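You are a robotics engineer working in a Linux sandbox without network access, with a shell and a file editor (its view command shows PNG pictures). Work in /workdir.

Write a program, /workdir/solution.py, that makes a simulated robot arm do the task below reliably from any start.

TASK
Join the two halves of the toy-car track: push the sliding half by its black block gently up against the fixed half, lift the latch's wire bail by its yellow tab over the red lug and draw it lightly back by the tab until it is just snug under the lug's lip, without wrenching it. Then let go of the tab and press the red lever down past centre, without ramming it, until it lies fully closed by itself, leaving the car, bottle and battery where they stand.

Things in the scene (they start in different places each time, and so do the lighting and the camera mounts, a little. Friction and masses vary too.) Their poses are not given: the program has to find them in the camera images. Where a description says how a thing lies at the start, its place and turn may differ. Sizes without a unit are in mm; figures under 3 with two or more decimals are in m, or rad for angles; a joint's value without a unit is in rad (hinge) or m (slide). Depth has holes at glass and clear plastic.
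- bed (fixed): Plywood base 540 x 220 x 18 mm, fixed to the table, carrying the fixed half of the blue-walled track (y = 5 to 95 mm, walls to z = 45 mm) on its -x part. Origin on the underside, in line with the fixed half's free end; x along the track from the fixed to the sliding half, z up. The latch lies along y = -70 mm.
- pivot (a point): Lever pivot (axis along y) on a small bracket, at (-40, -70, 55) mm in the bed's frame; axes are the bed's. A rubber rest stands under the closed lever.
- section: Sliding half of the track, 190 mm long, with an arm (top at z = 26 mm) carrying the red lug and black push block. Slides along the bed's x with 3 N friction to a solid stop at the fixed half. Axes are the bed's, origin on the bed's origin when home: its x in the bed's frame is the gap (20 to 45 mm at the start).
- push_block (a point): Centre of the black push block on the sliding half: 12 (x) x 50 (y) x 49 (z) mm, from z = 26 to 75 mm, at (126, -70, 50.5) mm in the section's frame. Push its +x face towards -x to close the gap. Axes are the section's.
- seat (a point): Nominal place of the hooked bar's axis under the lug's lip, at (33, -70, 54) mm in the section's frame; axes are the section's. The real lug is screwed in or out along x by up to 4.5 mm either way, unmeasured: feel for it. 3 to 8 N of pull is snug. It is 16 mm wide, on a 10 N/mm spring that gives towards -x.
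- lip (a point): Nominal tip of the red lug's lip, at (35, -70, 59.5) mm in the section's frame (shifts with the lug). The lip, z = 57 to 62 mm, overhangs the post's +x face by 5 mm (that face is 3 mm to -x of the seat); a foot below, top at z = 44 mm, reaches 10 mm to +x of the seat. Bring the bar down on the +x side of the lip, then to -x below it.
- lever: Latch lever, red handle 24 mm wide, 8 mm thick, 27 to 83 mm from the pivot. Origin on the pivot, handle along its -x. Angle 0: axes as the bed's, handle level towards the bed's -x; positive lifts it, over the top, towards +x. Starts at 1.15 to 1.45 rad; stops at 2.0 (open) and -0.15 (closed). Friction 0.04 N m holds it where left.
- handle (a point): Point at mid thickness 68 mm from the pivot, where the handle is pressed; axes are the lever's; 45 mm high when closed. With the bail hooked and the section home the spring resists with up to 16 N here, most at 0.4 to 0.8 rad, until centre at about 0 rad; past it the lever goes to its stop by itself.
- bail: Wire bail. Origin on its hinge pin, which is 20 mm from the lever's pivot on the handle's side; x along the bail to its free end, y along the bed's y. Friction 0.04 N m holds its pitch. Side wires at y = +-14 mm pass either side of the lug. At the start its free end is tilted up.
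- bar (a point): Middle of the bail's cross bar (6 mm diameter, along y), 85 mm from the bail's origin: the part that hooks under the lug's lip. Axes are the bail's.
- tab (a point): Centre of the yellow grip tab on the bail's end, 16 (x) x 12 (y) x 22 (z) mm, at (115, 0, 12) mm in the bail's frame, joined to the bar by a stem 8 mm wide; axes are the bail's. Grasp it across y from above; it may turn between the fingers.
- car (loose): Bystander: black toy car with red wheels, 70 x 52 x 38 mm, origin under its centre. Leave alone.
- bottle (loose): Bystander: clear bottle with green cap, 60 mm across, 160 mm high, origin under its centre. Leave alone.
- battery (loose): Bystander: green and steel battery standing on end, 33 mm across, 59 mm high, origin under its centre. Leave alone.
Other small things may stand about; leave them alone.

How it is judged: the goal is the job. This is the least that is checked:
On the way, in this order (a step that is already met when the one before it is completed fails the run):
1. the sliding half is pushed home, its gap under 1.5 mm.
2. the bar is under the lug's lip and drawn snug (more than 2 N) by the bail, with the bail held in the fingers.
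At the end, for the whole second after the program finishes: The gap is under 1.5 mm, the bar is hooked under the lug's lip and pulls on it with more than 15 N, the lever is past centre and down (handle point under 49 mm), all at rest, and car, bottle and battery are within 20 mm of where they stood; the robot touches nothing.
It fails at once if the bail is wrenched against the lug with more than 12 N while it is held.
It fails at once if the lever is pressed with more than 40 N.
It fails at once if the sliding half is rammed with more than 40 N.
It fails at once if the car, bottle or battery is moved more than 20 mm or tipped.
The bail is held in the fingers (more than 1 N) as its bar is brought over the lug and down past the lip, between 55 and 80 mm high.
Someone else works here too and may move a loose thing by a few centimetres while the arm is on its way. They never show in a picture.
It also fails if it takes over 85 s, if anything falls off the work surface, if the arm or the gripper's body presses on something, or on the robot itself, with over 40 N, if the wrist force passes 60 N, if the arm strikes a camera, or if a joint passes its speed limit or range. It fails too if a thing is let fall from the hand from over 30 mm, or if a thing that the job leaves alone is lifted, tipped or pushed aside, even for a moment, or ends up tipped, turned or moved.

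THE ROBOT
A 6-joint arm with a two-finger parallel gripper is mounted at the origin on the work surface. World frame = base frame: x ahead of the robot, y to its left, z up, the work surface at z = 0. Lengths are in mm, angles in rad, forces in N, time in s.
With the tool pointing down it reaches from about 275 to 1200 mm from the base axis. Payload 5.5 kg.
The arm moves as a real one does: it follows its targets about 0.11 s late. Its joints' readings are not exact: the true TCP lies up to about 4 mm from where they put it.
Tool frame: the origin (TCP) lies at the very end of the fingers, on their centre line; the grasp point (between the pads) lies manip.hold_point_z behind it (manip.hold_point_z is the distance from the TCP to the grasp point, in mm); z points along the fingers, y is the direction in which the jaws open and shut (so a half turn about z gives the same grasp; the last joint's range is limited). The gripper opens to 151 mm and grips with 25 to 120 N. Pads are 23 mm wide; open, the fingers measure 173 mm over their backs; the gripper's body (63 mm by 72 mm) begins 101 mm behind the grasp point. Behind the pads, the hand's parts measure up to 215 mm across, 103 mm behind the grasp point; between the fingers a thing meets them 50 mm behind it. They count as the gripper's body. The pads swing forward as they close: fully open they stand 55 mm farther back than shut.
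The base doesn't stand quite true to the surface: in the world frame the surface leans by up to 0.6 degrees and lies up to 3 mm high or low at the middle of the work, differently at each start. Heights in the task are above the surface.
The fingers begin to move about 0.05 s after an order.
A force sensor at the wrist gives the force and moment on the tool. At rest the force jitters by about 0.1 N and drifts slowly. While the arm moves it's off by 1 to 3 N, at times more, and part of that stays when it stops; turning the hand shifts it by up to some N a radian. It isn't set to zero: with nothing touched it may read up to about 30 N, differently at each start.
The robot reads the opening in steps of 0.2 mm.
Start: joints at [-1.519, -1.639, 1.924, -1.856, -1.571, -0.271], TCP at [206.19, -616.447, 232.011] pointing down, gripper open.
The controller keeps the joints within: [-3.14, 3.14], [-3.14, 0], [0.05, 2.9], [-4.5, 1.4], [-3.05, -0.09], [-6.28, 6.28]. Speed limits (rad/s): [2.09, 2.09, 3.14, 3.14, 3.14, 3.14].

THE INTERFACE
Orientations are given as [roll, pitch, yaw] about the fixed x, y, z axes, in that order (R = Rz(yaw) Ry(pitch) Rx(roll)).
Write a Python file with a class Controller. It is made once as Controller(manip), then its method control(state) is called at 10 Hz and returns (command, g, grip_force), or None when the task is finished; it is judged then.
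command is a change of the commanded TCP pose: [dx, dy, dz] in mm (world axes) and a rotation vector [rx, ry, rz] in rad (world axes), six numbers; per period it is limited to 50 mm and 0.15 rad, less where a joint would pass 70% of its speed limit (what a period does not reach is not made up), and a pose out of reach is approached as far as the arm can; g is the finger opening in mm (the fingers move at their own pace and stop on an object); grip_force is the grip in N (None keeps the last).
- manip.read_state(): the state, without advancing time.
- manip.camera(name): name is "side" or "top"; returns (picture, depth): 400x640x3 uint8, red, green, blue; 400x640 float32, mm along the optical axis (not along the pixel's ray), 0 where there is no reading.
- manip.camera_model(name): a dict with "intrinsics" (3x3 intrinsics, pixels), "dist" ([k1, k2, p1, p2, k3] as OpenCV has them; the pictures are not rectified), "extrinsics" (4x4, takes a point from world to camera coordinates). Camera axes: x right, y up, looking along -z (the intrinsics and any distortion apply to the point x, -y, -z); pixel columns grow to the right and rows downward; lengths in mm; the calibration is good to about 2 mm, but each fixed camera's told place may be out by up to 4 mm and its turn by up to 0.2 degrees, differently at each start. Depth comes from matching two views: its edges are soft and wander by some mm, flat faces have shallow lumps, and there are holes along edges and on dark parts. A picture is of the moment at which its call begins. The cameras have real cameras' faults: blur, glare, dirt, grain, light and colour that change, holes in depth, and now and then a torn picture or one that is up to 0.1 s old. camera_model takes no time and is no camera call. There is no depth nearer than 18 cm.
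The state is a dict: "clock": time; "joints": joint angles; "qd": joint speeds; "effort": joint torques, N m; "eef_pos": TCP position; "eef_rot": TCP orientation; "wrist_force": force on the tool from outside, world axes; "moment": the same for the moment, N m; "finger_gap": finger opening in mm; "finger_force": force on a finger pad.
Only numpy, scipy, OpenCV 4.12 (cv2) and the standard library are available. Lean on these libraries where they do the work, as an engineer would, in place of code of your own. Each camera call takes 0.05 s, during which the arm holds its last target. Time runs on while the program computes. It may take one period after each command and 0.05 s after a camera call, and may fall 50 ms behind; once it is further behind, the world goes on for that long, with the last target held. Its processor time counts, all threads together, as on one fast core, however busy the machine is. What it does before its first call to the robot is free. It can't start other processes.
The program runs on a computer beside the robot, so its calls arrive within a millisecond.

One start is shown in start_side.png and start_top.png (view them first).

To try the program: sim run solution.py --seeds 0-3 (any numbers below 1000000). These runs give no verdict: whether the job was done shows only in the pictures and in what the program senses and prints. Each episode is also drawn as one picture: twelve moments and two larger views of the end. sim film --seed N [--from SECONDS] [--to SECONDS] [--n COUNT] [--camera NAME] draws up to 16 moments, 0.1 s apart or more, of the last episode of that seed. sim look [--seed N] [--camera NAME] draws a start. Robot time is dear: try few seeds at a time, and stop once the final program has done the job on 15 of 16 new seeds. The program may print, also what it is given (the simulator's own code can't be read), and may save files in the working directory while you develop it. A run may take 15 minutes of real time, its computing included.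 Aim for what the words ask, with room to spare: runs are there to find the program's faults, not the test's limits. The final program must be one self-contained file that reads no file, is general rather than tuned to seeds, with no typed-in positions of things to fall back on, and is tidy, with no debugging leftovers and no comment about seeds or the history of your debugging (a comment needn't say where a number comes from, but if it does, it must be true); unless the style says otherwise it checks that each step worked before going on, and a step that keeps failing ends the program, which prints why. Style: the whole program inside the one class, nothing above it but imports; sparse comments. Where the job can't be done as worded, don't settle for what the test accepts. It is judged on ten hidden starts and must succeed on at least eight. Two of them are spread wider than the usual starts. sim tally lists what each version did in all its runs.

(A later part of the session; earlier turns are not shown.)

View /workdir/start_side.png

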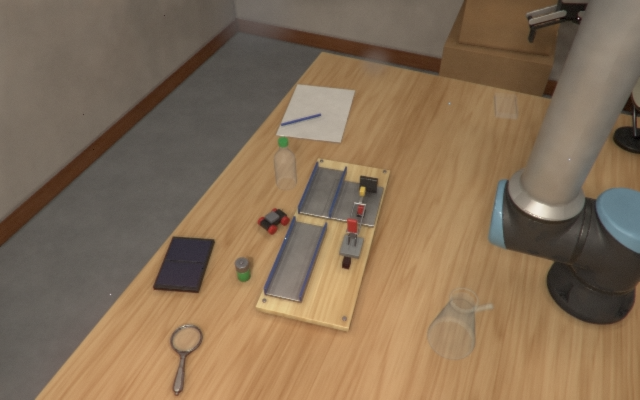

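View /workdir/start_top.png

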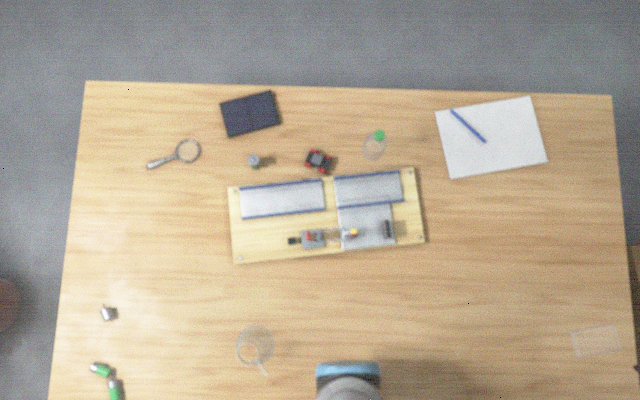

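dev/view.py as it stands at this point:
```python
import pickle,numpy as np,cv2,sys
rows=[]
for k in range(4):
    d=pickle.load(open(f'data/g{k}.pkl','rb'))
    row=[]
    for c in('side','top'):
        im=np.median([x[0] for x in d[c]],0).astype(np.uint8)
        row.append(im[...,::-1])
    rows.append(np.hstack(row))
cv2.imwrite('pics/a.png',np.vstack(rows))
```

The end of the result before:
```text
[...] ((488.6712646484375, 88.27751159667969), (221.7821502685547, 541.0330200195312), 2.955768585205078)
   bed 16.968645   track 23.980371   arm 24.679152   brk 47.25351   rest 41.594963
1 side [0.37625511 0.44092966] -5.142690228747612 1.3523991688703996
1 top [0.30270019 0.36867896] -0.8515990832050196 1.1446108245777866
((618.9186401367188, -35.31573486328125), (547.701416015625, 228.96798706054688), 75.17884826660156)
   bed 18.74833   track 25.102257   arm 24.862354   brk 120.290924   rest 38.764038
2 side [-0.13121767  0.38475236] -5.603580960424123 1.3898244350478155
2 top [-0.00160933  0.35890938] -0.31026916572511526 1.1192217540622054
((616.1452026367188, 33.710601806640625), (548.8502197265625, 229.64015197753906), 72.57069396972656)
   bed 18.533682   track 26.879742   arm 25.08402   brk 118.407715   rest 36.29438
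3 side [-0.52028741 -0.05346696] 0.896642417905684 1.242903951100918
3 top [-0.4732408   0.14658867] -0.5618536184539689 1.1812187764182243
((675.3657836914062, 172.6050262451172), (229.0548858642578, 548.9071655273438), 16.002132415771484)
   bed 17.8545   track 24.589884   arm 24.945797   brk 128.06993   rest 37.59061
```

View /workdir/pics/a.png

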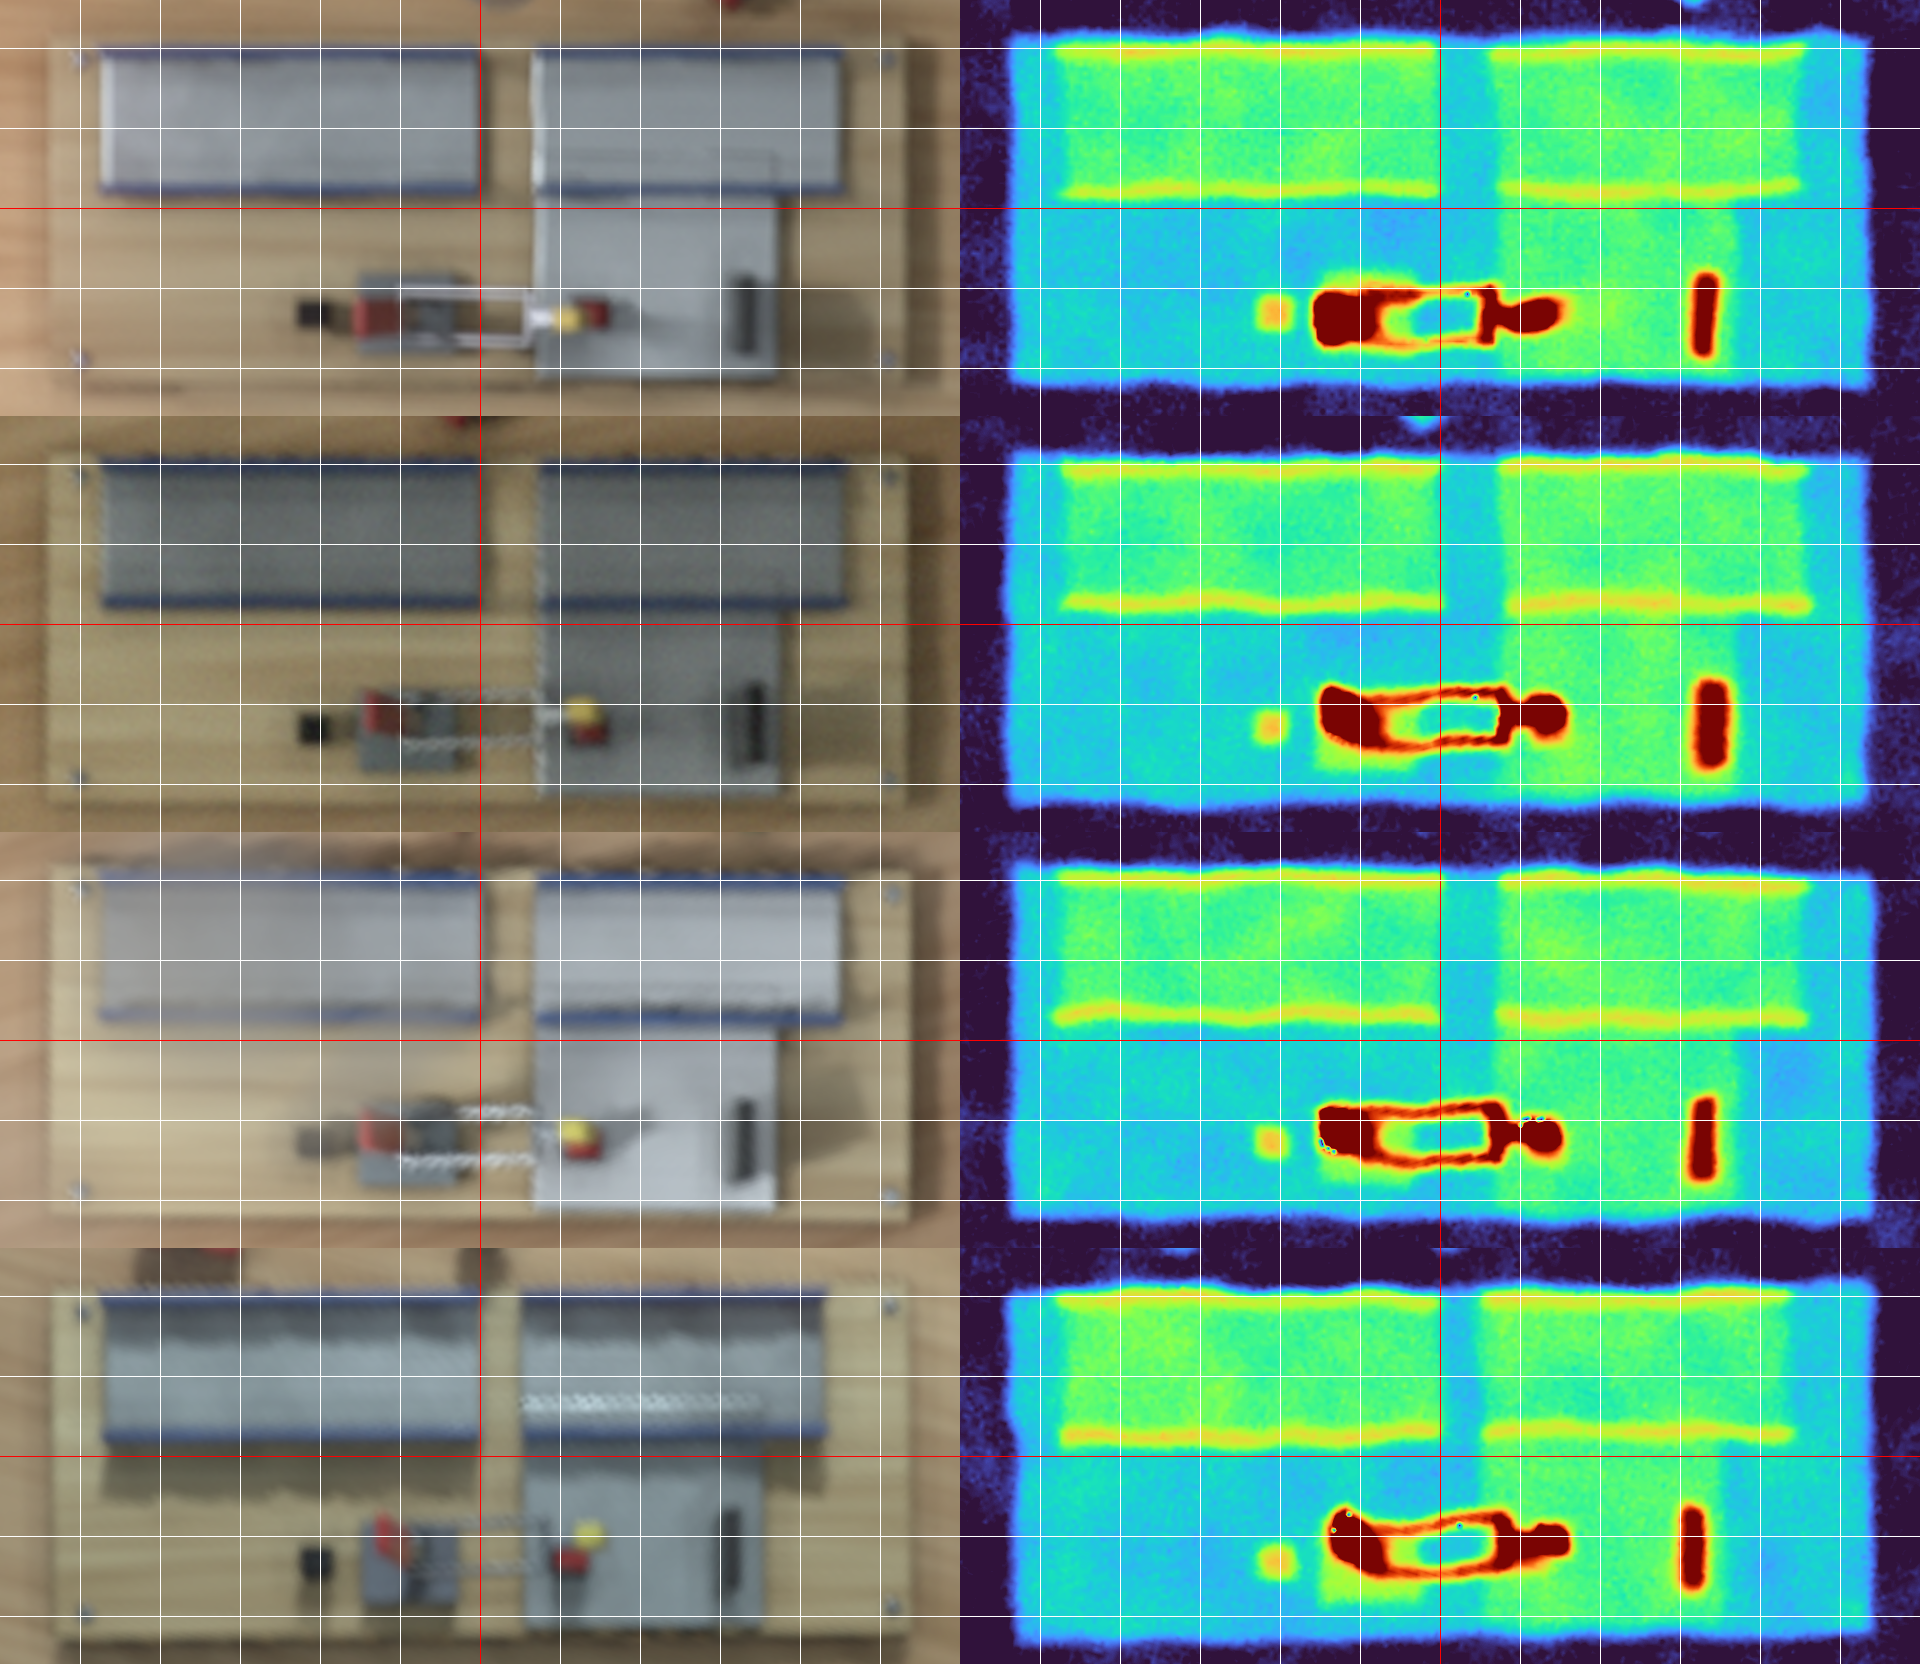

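```bash
cd /workdir; cat > dev/vision.py <<'E'
import cv2
import numpy as np
from scipy.optimize import least_squares
from scipy.spatial.transform import Rotation


class Controller:
    # Latch geometry in the bed's frame, mm.
    LINE = -70.0
    PIVOT = np.array([-40.0, LINE, 55.0])
    BAR = np.array([85.0, 0.0, 0.0])
    TAB = np.array([115.0, 0.0, 12.0])
    X, Y, Z = np.eye(3)

    @staticmethod
    def pitch(angle):
        c, s = np.cos(angle), np.sin(angle)
        return np.array([[c, 0, s], [0, 1, 0], [-s, 0, c]])

    def hinge(self, lever):
        return self.PIVOT + self.pitch(lever) @ [-20, 0, 0]

    def on_bail(self, point, lever, bail):
        return self.hinge(lever) + self.pitch(-bail) @ point

    # ---- vision ----

    def make_view(self, model, frames):
        """Average the frames; return them with the projection and the table's plane."""
        K = np.asarray(model["intrinsics"], float)
        E = np.diag([1.0, -1.0, -1.0]) @ np.asarray(model["extrinsics"])[:3]
        image = np.mean([f[0] for f in frames], axis=0, dtype=np.float32)
        depths = np.array([f[1] for f in frames])
        count = (depths > 0).sum(0)
        depth = np.where(count > len(frames) / 2, depths.sum(0) / np.maximum(count, 1), np.nan)
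        maps = cv2.initUndistortRectifyMap(K, np.asarray(model["dist"]), None, K, depth.shape[::-1], cv2.CV_32FC1)
        image = cv2.remap(image, *maps, cv2.INTER_LINEAR)
        depth = cv2.remap(depth.astype(np.float32), *maps, cv2.INTER_NEAREST)
        v, u = np.indices(depth.shape)
        rays = np.dstack([(u - K[0, 2]) / K[0, 0], (v - K[1, 2]) / K[1, 1], np.ones(depth.shape)])
        cloud = (rays * depth[..., None] - E[:, 3]) @ E[:, :3]
        pts = cloud[::5, ::5].reshape(-1, 3)
        pts = pts[(abs(pts[:, 2]) < 16) & (pts[:, 0] > 200) & (np.hypot(pts[:, 0], pts[:, 1]) < 1050)]
        A = np.c_[pts[:, :2], np.ones(len(pts))]
        plane = least_squares(lambda p: A @ p - pts[:, 2], [0, 0, np.median(pts[:, 2])], jac=lambda p: A,
                              loss="cauchy", f_scale=2, x_scale="jac").x
        height = cloud[..., 2] - cloud[..., :2] @ plane[:2] - plane[2]
        return dict(P=K @ E, eye=-E[:, :3].T @ E[:, 3], image=image, cloud=cloud, height=height, plane=plane)

    @staticmethod
    def bed_frame(plane, x, y, yaw):
        up = np.array([-plane[0], -plane[1], 1.0])
        along = np.array([np.cos(yaw), np.sin(yaw), plane[:2] @ [np.cos(yaw), np.sin(yaw)]])
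        R = np.column_stack([along, np.cross(up, along), up])
        return R / np.linalg.norm(R, axis=0), np.array([x, y, plane @ [x, y, 1]])

    @staticmethod
    def project(view, points):
        q = points @ view["P"][:, :3].T + view["P"][:, 3]
        return q[..., :2] / q[..., 2:]

    def boxes(self, gap, lever, bail, lug):
        """The assembly as (layer, axes, origin, bounds); sizes not in the task were read off pictures."""
        level = np.eye(3)
        bed = (level, np.zeros(3))
        section = (level, gap * self.X)
        hook = (level, (gap + lug) * self.X)
        handle = (self.pitch(lever), self.PIVOT)
        wire = (self.pitch(-bail), self.hinge(lever))
        return [
            (0, *bed, (-270, 270, -110, 110, 0, 18)),
            (1, *bed, (-240, 0, 5, 95, 18, 26)),
            (2, *bed, (-240, 0, 5, 9, 26, 45)),
            (2, *bed, (-240, 0, 91, 95, 26, 45)),
            (1, *bed, (-75, -15, -95, -45, 18, 28)),
            (2, *bed, (-48, -32, -80, -60, 28, 60)),
            (2, *bed, (-114, -96, -79, -61, 18, 40)),
            (1, *section, (0, 190, 5, 95, 18, 26)),
            (1, *section, (0, 150, -110, 5, 18, 26)),
            (2, *section, (0, 190, 5, 9, 26, 45)),
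            (2, *section, (0, 190, 91, 95, 26, 45)),
            (2, *section, (120, 132, -95, -45, 26, 75)),
            (2, *section, (16, 44, -82, -58, 26, 36)),
            (3, *hook, (30, 43, -78, -62, 36, 44)),
            (4, *hook, (20, 30, -78, -62, 36, 57)),
            (5, *hook, (20, 35, -78, -62, 57, 62)),
            (6, *wire, (0, 85, -15.5, -12.5, -1.5, 1.5)),
            (6, *wire, (0, 85, 12.5, 15.5, -1.5, 1.5)),
            (6, *wire, (82.5, 87.5, -15, 15, -2.5, 2.5)),
            (6, *wire, (88, 110, -4, 4, -2, 3)),
            (7, *wire, (107, 123, -6, 6, 1, 23)),
            (7, *handle, (-83, -27, -12, 12, -4, 4)),
        ]

    def cover(self, view, params, window, blur):
        """For each box, back to front: its patch of the window and how much each face covers of each pixel."""
        R, origin = self.bed_frame(view["plane"], *params[:3])
        eye = (view["eye"] - origin) @ R
        layers = []
        for index, (_, axes, at, bounds) in sorted(enumerate(self.boxes(*params[3:])), key=lambda b: b[1][0]):
            bounds = np.reshape(bounds, (3, 2))
            corners = np.stack(np.meshgrid(*bounds, indexing="ij"), -1)
            uv = (self.project(view, (corners @ axes.T + at) @ R.T + origin) - window[0]).astype(np.float32)
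            lo = np.maximum(uv.reshape(-1, 2).min(0) - 4 * blur, 0).astype(int)
            hi = np.minimum(uv.reshape(-1, 2).max(0) + 4 * blur + 1, window[1] - window[0]).astype(int)
            if (hi <= lo).any():
                continue
            u = np.arange(lo[0], hi[0], dtype=np.float32)
            v = np.arange(lo[1], hi[1], dtype=np.float32)[:, None]
            faces = np.zeros((len(v), len(u), 3), np.float32)
            for axis, e in enumerate((eye - at) @ axes):
                if bounds[axis, 0] <= e <= bounds[axis, 1]:
                    continue
                quad = uv.take(int(e > bounds[axis, 1]), axis).reshape(4, 2)[[0, 1, 3, 2]]
                normal = (quad[[1, 2, 3, 0]] - quad)[:, ::-1] * np.float32([-1, 1])
                normal *= np.sign(normal[0] @ (quad[2] - quad[0])) / (1.2 * blur * np.hypot(*normal.T)[:, None] + 1e-6)
                s = np.tanh(normal[:, :1, None] * (u - quad[:, :1, None]) + normal[:, 1:, None] * (v - quad[:, 1:, None]))
                faces[..., axis] = np.maximum(s[0] + s[2], 0) * np.maximum(s[1] + s[3], 0) / 4
            layers.append((index, np.s_[lo[1]:hi[1], lo[0]:hi[0]], faces))
        return layers
E
echo
```

```bash
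cd /workdir; cat >> dev/vision.py <<'E'

    def compare(self, view, params, window, blur, target, colours=None):
        """Picture minus model, without slow shading; face colours are fitted unless given."""
        layers = self.cover(view, params, window, blur)
        if colours is None:
            share = np.zeros(target.shape[:2] + (len(self.boxes(0, 0, 0, 0)) + 1, 3), np.float32)
            clear = np.ones(target.shape[:2], np.float32)
            for index, patch, faces in reversed(layers):
                share[patch + (index,)] = faces * clear[patch][..., None]
                clear[patch] *= np.maximum(1 - faces.sum(2), 0)
            share[..., -1, 0] = clear
            W = share.reshape(clear.size, -1)
            pixels = target.reshape(-1, 3)
            mean = share.sum(3).reshape(clear.size, -1)
            mean = np.repeat(mean.T @ pixels / (mean.sum(0)[:, None] + 1e-3), 3, axis=0)
            colours = np.linalg.solve(W.T @ W + 0.3 * np.eye(W.shape[1]), W.T @ pixels + 0.3 * mean)
            colours = np.clip(colours, 0, 255).astype(np.float32).reshape(-1, 3, 3)
        drawn = np.empty_like(target)
        drawn[:] = colours[-1, 0]
        for index, patch, faces in layers:
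            drawn[patch] *= np.maximum(1 - faces @ np.ones((3, 3), np.float32), 0)
            drawn[patch] += faces @ colours[index]
        error = target - drawn
        self.drawn = drawn
        return (error - cv2.GaussianBlur(error, (0, 0), 3 * blur)).reshape(-1, 3), colours

    def refine(self, views, poses, latch, blurs):
        """Robust Gauss-Newton fit of the bed's pose in each camera and the latch state they share."""
        x = np.r_[np.ravel(poses), latch]
        unit = np.array([1, 1, 0.005] * 2 + [1, 0.02, 0.01, 1])
        hull = np.stack(np.meshgrid([-280, 280], [-120, 120], [0, 45]), -1).reshape(-1, 3)
        hull = np.vstack([hull, [[x_, self.LINE, 170] for x_ in (-80, 90)]])
        for blur in blurs:
            H, g = np.zeros((10, 10)), np.zeros(10)
            for i, view in enumerate(views):
                own = np.r_[3 * i:3 * i + 3, 6:10]
                R, origin = self.bed_frame(view["plane"], *x[own[:3]])
                uv = self.project(view, hull @ R.T + origin)
                window = np.clip([uv.min(0), uv.max(0)], 0, view["height"].shape[::-1]).astype(int)
                target = view["image"][window[0, 1]:window[1, 1], window[0, 0]:window[1, 0]]
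                target = cv2.GaussianBlur(target, (0, 0), np.sqrt(blur ** 2 - 0.9))
                r, colours = self.compare(view, x[own], window, blur, target)
                view['dbg'] = target, self.drawn
                J = np.stack([self.compare(view, x[own] + 0.3 * step, window, blur, target, colours)[0] - r
                              for step in np.diag(unit[own])], -1).reshape(-1, 7) / 0.3
                w = np.repeat(1 / (1 + (r ** 2).sum(1) / 15 ** 2), 3)
                H[np.ix_(own, own)] += J.T @ (J * w[:, None])
                g[own] += J.T @ (r.ravel() * w)
            x -= unit * np.clip(1.3 * np.linalg.solve(H + np.eye(10), g), -3 * blur, 3 * blur)
            print(blur, np.round(x, 3))
        return x[:6].reshape(2, 3), x[6:]

    def find_bed(self, view):
        """Match the bed's height profile to the view from above, coarsely and then finely."""
        height = np.clip(np.nan_to_num(view["height"]), 0, 70).astype(np.float32)
        centre, yaw = np.array([600.0, 0.0]), 0.0
        for cell, reach, turns in ((8, 800, np.arange(-180, 180, 4)), (2, 330, np.arange(-4, 4.1, 0.5))):
            gx, gy = np.meshgrid(np.arange(-288, 289, cell), np.arange(-128, 129, cell))
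            profile = np.zeros(gx.shape, np.float32)
            for layer, _, at, b in self.boxes(32, 0, 0, 0):
                if layer < 3:
                    inside = (gx >= b[0] + at[0]) & (gx < b[1] + at[0]) & (gy >= b[2]) & (gy < b[3])
                    profile[inside] = np.maximum(profile[inside], b[5])
            profile = cv2.GaussianBlur(profile, (0, 0), 4 / cell)
            size = 2 * reach // cell + 1
            matches = []
            for turn in yaw + np.radians(turns):
                R, origin = self.bed_frame(view["plane"], *centre, turn)
                grid = np.column_stack([R[:, 0] * cell, R[:, 1] * cell, origin + R @ [-reach, -reach, 22]])
                ortho = cv2.warpPerspective(np.minimum(height, 35), view["P"] @ np.vstack([grid, [0, 0, 1]]), (size, size),
                                            flags=cv2.INTER_LINEAR | cv2.WARP_INVERSE_MAP)
                _, score, _, at = cv2.minMaxLoc(cv2.matchTemplate(ortho, np.minimum(profile, 35), cv2.TM_CCOEFF_NORMED))
                matches.append((score, turn, (grid @ [at[0] + 288 / cell, at[1] + 128 / cell, 1])[:2]))
            score, yaw, centre = max(matches, key=lambda m: m[0])
            print('score', score, yaw, centre)
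        return np.r_[centre, yaw]

    def guess_latch(self, views, poses):
        """Coarse search for the gap (by height), the lever (by red) and the bail (by yellow)."""
        def score(points, measure):
            total = 0
            for view, pose in zip(views, poses):
                R, origin = self.bed_frame(view["plane"], *pose)
                uv = self.project(view, np.asarray(points) @ R.T + origin).astype(np.float32)
                total = total + cv2.remap(measure(view).astype(np.float32), uv, None, cv2.INTER_LINEAR).mean(1)
            return total.argmax()

        def tint(view, mix):
            return cv2.GaussianBlur(view["image"] @ np.float32(mix) / (view["image"].sum(2) + 30), (0, 0), 1.5)

        gaps, levers, bails = np.arange(0, 70.0), np.arange(-0.15, 2, 0.03), np.arange(-0.4, 1.3, 0.02)
        gap = gaps[score([[[126 + g, y, 70] for y in (-85, -70, -55)] for g in gaps], lambda v: np.nan_to_num(v["height"]))]
        lever = levers[score([[self.PIVOT + self.pitch(a) @ [-r, 0, 0] for r in (45, 60, 75)] for a in levers],
                             lambda v: tint(v, [1, -2, 1]))]
        bail = bails[score([[self.on_bail(self.TAB, lever, b)] for b in bails],
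                           lambda v: tint(v, [0, 1, -1]) * (v["height"] > 35))]
        return np.array([gap, lever, bail, 0.0])
E
cat > dev/tv.py <<'E'
import pickle,numpy as np,cv2,sys,time
np.set_printoptions(suppress=True,linewidth=200)
sys.path.insert(0,'dev')
from vision import Controller
rows=[]
for k in range(4):
    d=pickle.load(open(f'data/g{k}.pkl','rb'));c=Controller()
    t=time.process_time()
    V=[c.make_view(d[n+'_m'],d[n][:6]) for n in('top','side')];t1=time.process_time()
    p=c.find_bed(V[0]);t2=time.process_time()
    l=c.guess_latch(V,[p,p]);print(l);t3=time.process_time()
    P,l=c.refine(V,[p,p],l,[2.5,2.5,1.6,1.6,1.1,1.1,1.1,1.1]);t4=time.process_time()
    print(np.diff([t,t1,t2,t3,t4]),c.on_bail(c.TAB,l[1],l[2]))
    row=[]
    for v in V:
        for im in v['dbg']:
            o=np.zeros((220,240,3),np.uint8);a=np.clip(im,0,255)[:220,:240,::-1];o[:a.shape[0],:a.shape[1]]=a;row.append(cv2.resize(o,None,fx=2,fy=2,interpolation=cv2.INTER_CUBIC))
    rows.append(np.hstack(row))
cv2.imwrite('pics/a.png',np.vstack(rows))
E
OMP_NUM_THREADS=1 OPENBLAS_NUM_THREADS=1 python3 dev/tv.py
```

View /workdir/pics/a.png

```text
score 1.0 -1.7453292519943295 [1207.33122378 -285.87135529]
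score 0.08261189609766006 -1.8151424220741028 [1021.27602619 -196.25968948]
[69.    1.26 -0.4   0.  ]
2.5 [1021.681 -195.092   -1.816 1021.405 -195.642   -1.816   69.868    1.273   -0.365    0.184]
2.5 [1022.115 -193.89    -1.817 1021.523 -194.994   -1.817   70.776    1.287   -0.33     0.59 ]
1.6 [1022.396 -193.069   -1.816 1021.748 -194.546   -1.817   71.316    1.3     -0.324    0.927]
1.6 [1022.682 -192.258   -1.816 1021.97  -194.1     -1.817   71.864    1.313   -0.317    1.313]
1.1 [1022.87  -191.685   -1.815 1022.253 -193.671   -1.816   72.409    1.323   -0.314    1.031]
1.1 [1023.04  -191.168   -1.815 1022.543 -193.248   -1.816   72.911    1.333   -0.311    0.688]
1.1 [1023.204 -190.684   -1.815 1022.835 -192.827   -1.815   73.387    1.344   -0.309    0.369]
1.1 [1023.362 -190.232   -1.814 1023.125 -192.423   -1.814   73.839    1.354   -0.307    0.018]
[0.07549524 0.17007949 0.02586527 0.96573113] [ 68.96155506 -70.          51.24795732]
score 1.0 -1.8849555921538759 [1221.68949223 -261.07685371]
score 0.10903552919626236 -1.8151424220741026 [1030.42082605 -192.94592225]
[22.    1.38 -0.4   0.  ]
2.5 [1030.311 -192.399   -1.816 1030.335 -192.875   -1.815   21.903    1.374   -0.363    2.928]
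2.5 [1030.171 -192.007   -1.818 1030.22  -192.827   -1.815   21.633    1.371   -0.331    5.439]
1.6 [1030.294 -191.605   -1.817 1030.261 -192.679   -1.814   21.721    1.376   -0.326    6.084]
1.6 [1030.417 -191.217   -1.816 1030.301 -192.538   -1.814   21.81     1.382   -0.32     6.525]
1.1 [1030.577 -190.797   -1.816 1030.452 -192.244   -1.813   22.248    1.392   -0.319    5.613]
1.1 [1030.737 -190.378   -1.815 1030.606 -191.941   -1.812   22.703    1.401   -0.319    4.89 ]
1.1 [1030.894 -189.969   -1.814 1030.76  -191.634   -1.811   23.169    1.411   -0.319    4.302]
1.1 [1031.051 -189.571   -1.814 1030.914 -191.323   -1.811   23.645    1.42    -0.319    3.99 ]
[0.06515536 0.1665399  0.02413042 0.99002643] [ 69.96915122 -70.          50.15303305]
score 1.0 -1.8151424220741028 [1236.51545345 -158.84111738]
score 0.15265509486198425 -1.884955592153876 [1050.58246462  -77.54902117]
[69.   -0.15 -0.16  0.  ]
2.5 [1050.743  -77.428   -1.885 1050.722  -77.741   -1.88    70.155   -0.16    -0.163   -1.353]
2.5 [1050.928  -77.265   -1.885 1050.866  -77.942   -1.875   71.318   -0.17    -0.165   -2.769]
1.6 [1051.11   -76.958   -1.885 1050.952  -77.834   -1.873   71.792   -0.204   -0.152   -2.67 ]
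1.6 [1051.319  -76.609   -1.884 1051.055  -77.698   -1.871   72.307   -0.238   -0.14    -2.559]
1.1 [1051.593  -76.16    -1.884 1051.092  -77.498   -1.87    72.676   -0.265   -0.13    -2.232]
1.1 [1051.861  -75.728   -1.884 1051.12   -77.289   -1.869   73.028   -0.29    -0.12    -1.921]
1.1 [1052.129  -75.29    -1.884 1051.152  -77.069   -1.868   73.397   -0.312   -0.111   -1.635]
1.1 [1052.405  -74.838   -1.884 1051.186  -76.843   -1.867   73.774   -0.331   -0.104   -1.339]
[0.04304361 0.1690172  0.02517343 1.08904936] [ 56.70941058 -70.          48.5500716 ]
score 1.0 -1.7453292519943295 [1199.39008638  -56.97281371]
score 0.1769825518131256 -1.8151424220741028 [1064.70056802    5.44638773]
[38.   -0.15 -0.4   0.  ]
2.5 [1064.916    5.997   -1.814 1064.948    5.581   -1.813   38.35    -0.205   -0.395   -0.259]
2.5 [1065.146    6.588   -1.814 1065.212    5.722   -1.811   38.714   -0.272   -0.389   -0.493]
1.6 [1065.349    7.033   -1.813 1065.465    5.858   -1.809   38.854   -0.353   -0.375    0.067]
1.6 [1065.543    7.469   -1.813 1065.708    6.018   -1.808   38.975   -0.431   -0.361    0.653]
1.1 [1065.707    7.888   -1.813 1065.925    6.19    -1.806   39.314   -0.481   -0.353    0.732]
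1.1 [1065.885    8.342   -1.813 1066.153    6.369   -1.804   39.676   -0.543   -0.343    0.797]
1.1 [1066.065    8.804   -1.813 1066.384    6.571   -1.803   40.054   -0.601   -0.333    0.882]
1.1 [1066.228    9.22    -1.813 1066.603    6.763   -1.801   40.404   -0.637   -0.326    0.999]
[0.04441085 0.17618886 0.02570614 1.04049415] [ 56.69782931 -70.          17.62523452]
```

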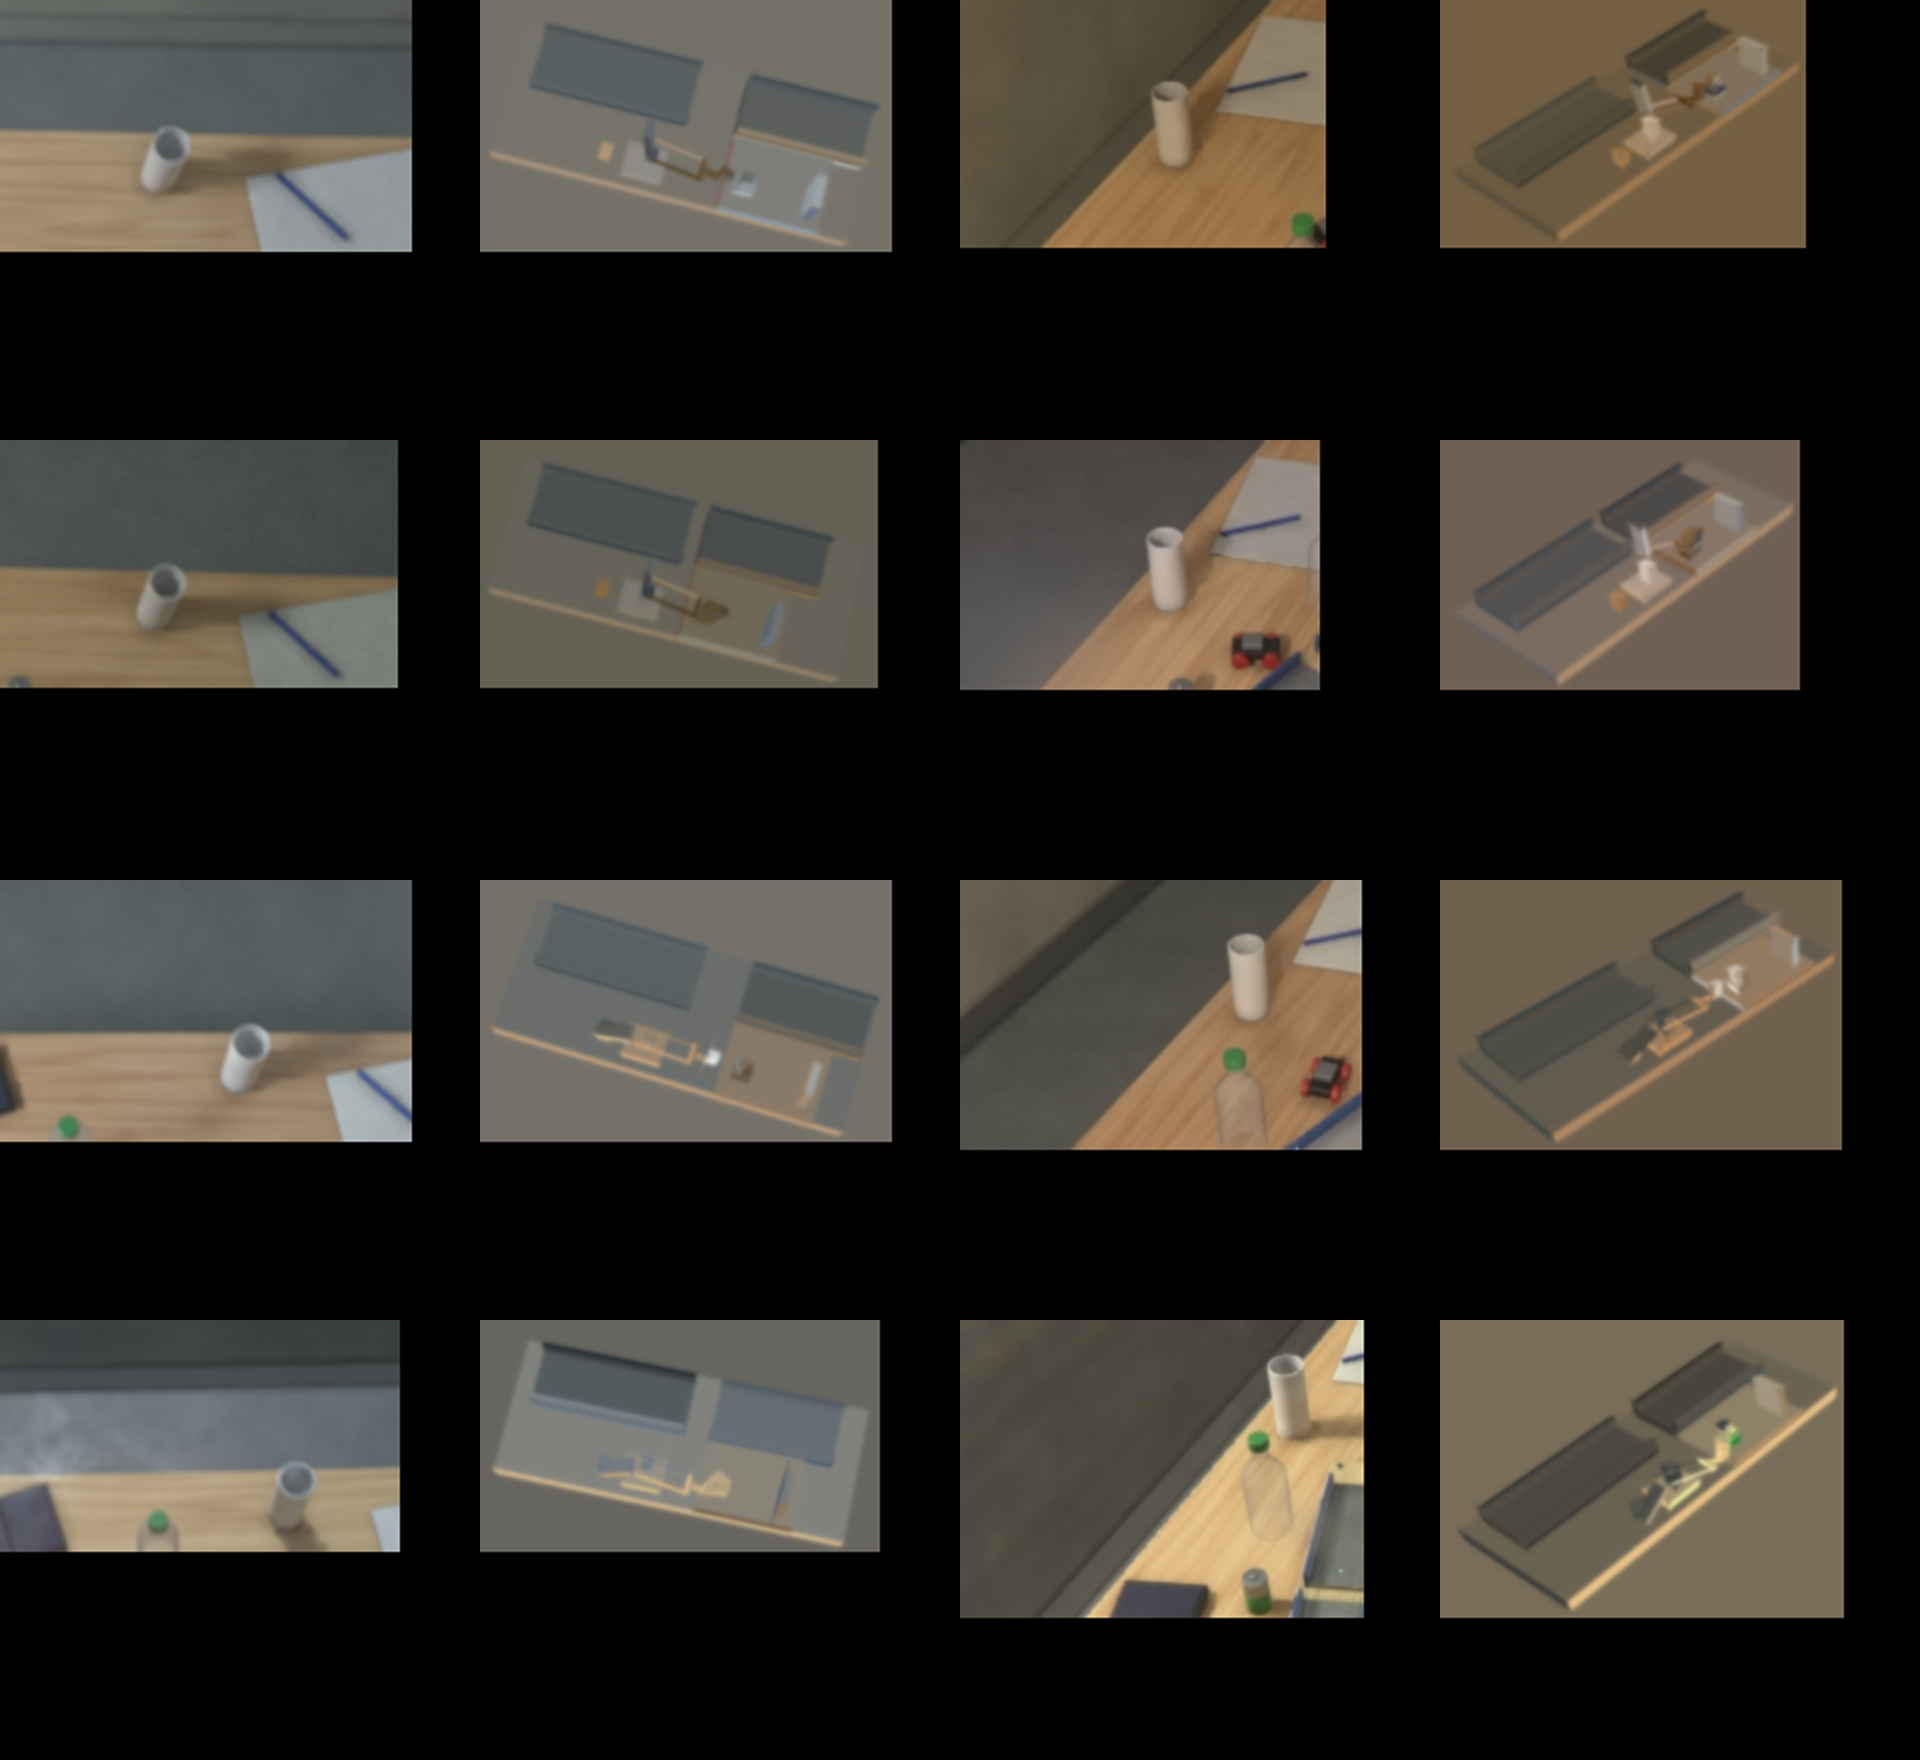

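```bash
cd /workdir; python3 - <<'E'
s=open('dev/vision.py').read()
s=s.replace("_, score, _, at = cv2.minMaxLoc(cv2.matchTemplate(ortho, np.minimum(profile, 35), cv2.TM_CCOEFF_NORMED))","score, _, at, _ = cv2.minMaxLoc(cv2.matchTemplate(ortho, np.minimum(profile, 35), cv2.TM_SQDIFF))")
s=s.replace("score, yaw, centre = max(matches, key=lambda m: m[0])\n            print('score', score, yaw, centre)","score, yaw, centre = min(matches, key=lambda m: m[0])\n            print('score', np.sqrt(score/profile.size), yaw, centre, np.sqrt(min([m[0] for m in matches if abs(m[1]-yaw)>1]+[1e12])/profile.size))")
open('dev/vision.py','w').write(s)
E
OMP_NUM_THREADS=1 OPENBLAS_NUM_THREADS=1 python3 dev/tv.py
```

View /workdir/pics/a.png

```text
score 4.176826550529577 -1.53588974175501 [492.77056972  84.30495795] 6.806584851692953
score 3.07717317724365 -1.5184364492350666 [492.43872085  86.28992474] 5179.122978386023
[31.    1.14  0.46  0.  ]
2.5 [492.4    87.146  -1.517 491.402  86.013  -1.52   31.744   1.13    0.439   1.799]
2.5 [492.399  87.544  -1.517 490.763  85.687  -1.521  32.138   1.115   0.433   4.289]
1.6 [492.384  87.821  -1.517 490.734  85.051  -1.52   32.346   1.105   0.406   4.984]
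1.6 [492.375  88.031  -1.517 490.707  84.535  -1.519  32.531   1.097   0.384   5.549]
1.1 [492.457  88.171  -1.517 490.906  84.356  -1.518  32.964   1.091   0.38    5.182]
1.1 [492.514  88.306  -1.516 491.082  84.236  -1.517  33.319   1.086   0.377   4.894]
1.1 [492.554  88.372  -1.516 491.234  84.15   -1.517  33.515   1.081   0.375   4.743]
1.1 [492.582  88.414  -1.516 491.363  84.11   -1.516  33.637   1.078   0.373   4.655]
[0.06793962 0.18326241 0.02730748 1.08269815] [ 53.23050258 -70.         125.73757194]
score 5.13201852639399 -1.8151424220741028 [615.43612384 -37.00243301] 6.908205500552081
score 3.7848771078030583 -1.8325957145940461 [621.12217539 -38.70269684] 5179.122978386023
[31.    1.11  0.5   0.  ]
2.5 [621.225 -38.638  -1.83  621.2   -37.146  -1.828  32.103   1.132   0.471   0.147]
2.5 [621.263 -38.585  -1.829 621.214 -35.993  -1.826  32.999   1.15    0.45    0.182]
1.6 [621.418 -38.126  -1.829 621.482 -35.282  -1.825  33.73    1.168   0.441  -0.105]
1.6 [621.528 -37.804  -1.828 621.7   -34.693  -1.825  34.325   1.181   0.435  -0.367]
1.1 [621.694 -37.364  -1.828 621.994 -34.284  -1.824  34.862   1.186   0.44   -0.77 ]
1.1 [621.813 -37.073  -1.829 622.239 -33.977  -1.824  35.259   1.19    0.441  -1.13 ]
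1.1 [621.899 -36.884  -1.829 622.446 -33.744  -1.824  35.558   1.193   0.44   -1.44 ]
1.1 [621.961 -36.765  -1.829 622.623 -33.565  -1.824  35.789   1.195   0.439  -1.695]
[0.06551074 0.17001445 0.02579938 1.16193332] [ 51.63167964 -70.         133.38974477]
score 4.4804791994129305 -1.8849555921538759 [617.49743517  27.81378212] 6.89775706381542
score 3.6314017088474375 -1.8849555921538759 [618.11607976  29.56847527] 5179.122978386023
[32.    1.32  0.4   0.  ]
2.5 [619.096  30.598  -1.88  616.784  28.982  -1.885  32.082   1.324   0.41    1.112]
2.5 [619.714  30.854  -1.878 615.667  28.587  -1.884  31.829   1.323   0.422   2.255]
1.6 [620.234  31.419  -1.878 615.322  28.614  -1.883  32.262   1.322   0.412   2.51 ]
1.6 [620.587  31.668  -1.877 615.01   28.633  -1.882  32.477   1.318   0.403   2.667]
1.1 [620.688  31.904  -1.877 615.024  28.504  -1.881  32.875   1.313   0.385   1.925]
1.1 [620.739  31.987  -1.877 615.005  28.368  -1.88   33.022   1.307   0.374   1.462]
1.1 [620.76   31.987  -1.877 614.974  28.244  -1.88   33.045   1.302   0.37    1.149]
1.1 [620.771  31.96   -1.877 614.944  28.137  -1.88   33.023   1.298   0.367   0.919]
[0.04089808 0.1697048  0.02521673 1.25338215] [ 57.61931303 -70.         126.77193578]
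score 5.099459616167176 -1.2566370614359172 [677.42646053 176.44109257] 7.20437325385803
score 3.705381650502479 -1.2828170002158321 [678.7565047  172.53881415] 5179.122978386023
[26.    1.38  0.32  0.  ]
2.5 [677.989 172.308  -1.277 678.386 171.068  -1.274  25.556   1.367   0.31    0.129]
2.5 [677.18  172.292  -1.271 678.178 170.394  -1.269  25.617   1.361   0.3     0.294]
1.6 [676.671 172.194  -1.27  678.377 169.781  -1.268  25.179   1.357   0.283   1.187]
1.6 [676.215 172.168  -1.269 678.496 169.392  -1.268  25.003   1.356   0.272   1.83 ]
1.1 [676.072 172.252  -1.27  678.797 169.029  -1.268  24.93    1.36    0.265   1.982]
1.1 [675.953 172.293  -1.27  679.048 168.701  -1.268  24.825   1.364   0.259   2.233]
1.1 [675.848 172.315  -1.27  679.249 168.419  -1.269  24.732   1.365   0.253   2.5  ]
1.1 [675.758 172.323  -1.27  679.414 168.177  -1.269  24.651   1.366   0.249   2.827]
[0.03662102 0.16848301 0.02566177 1.11235385] [ 64.43418859 -70.         114.53027232]
```

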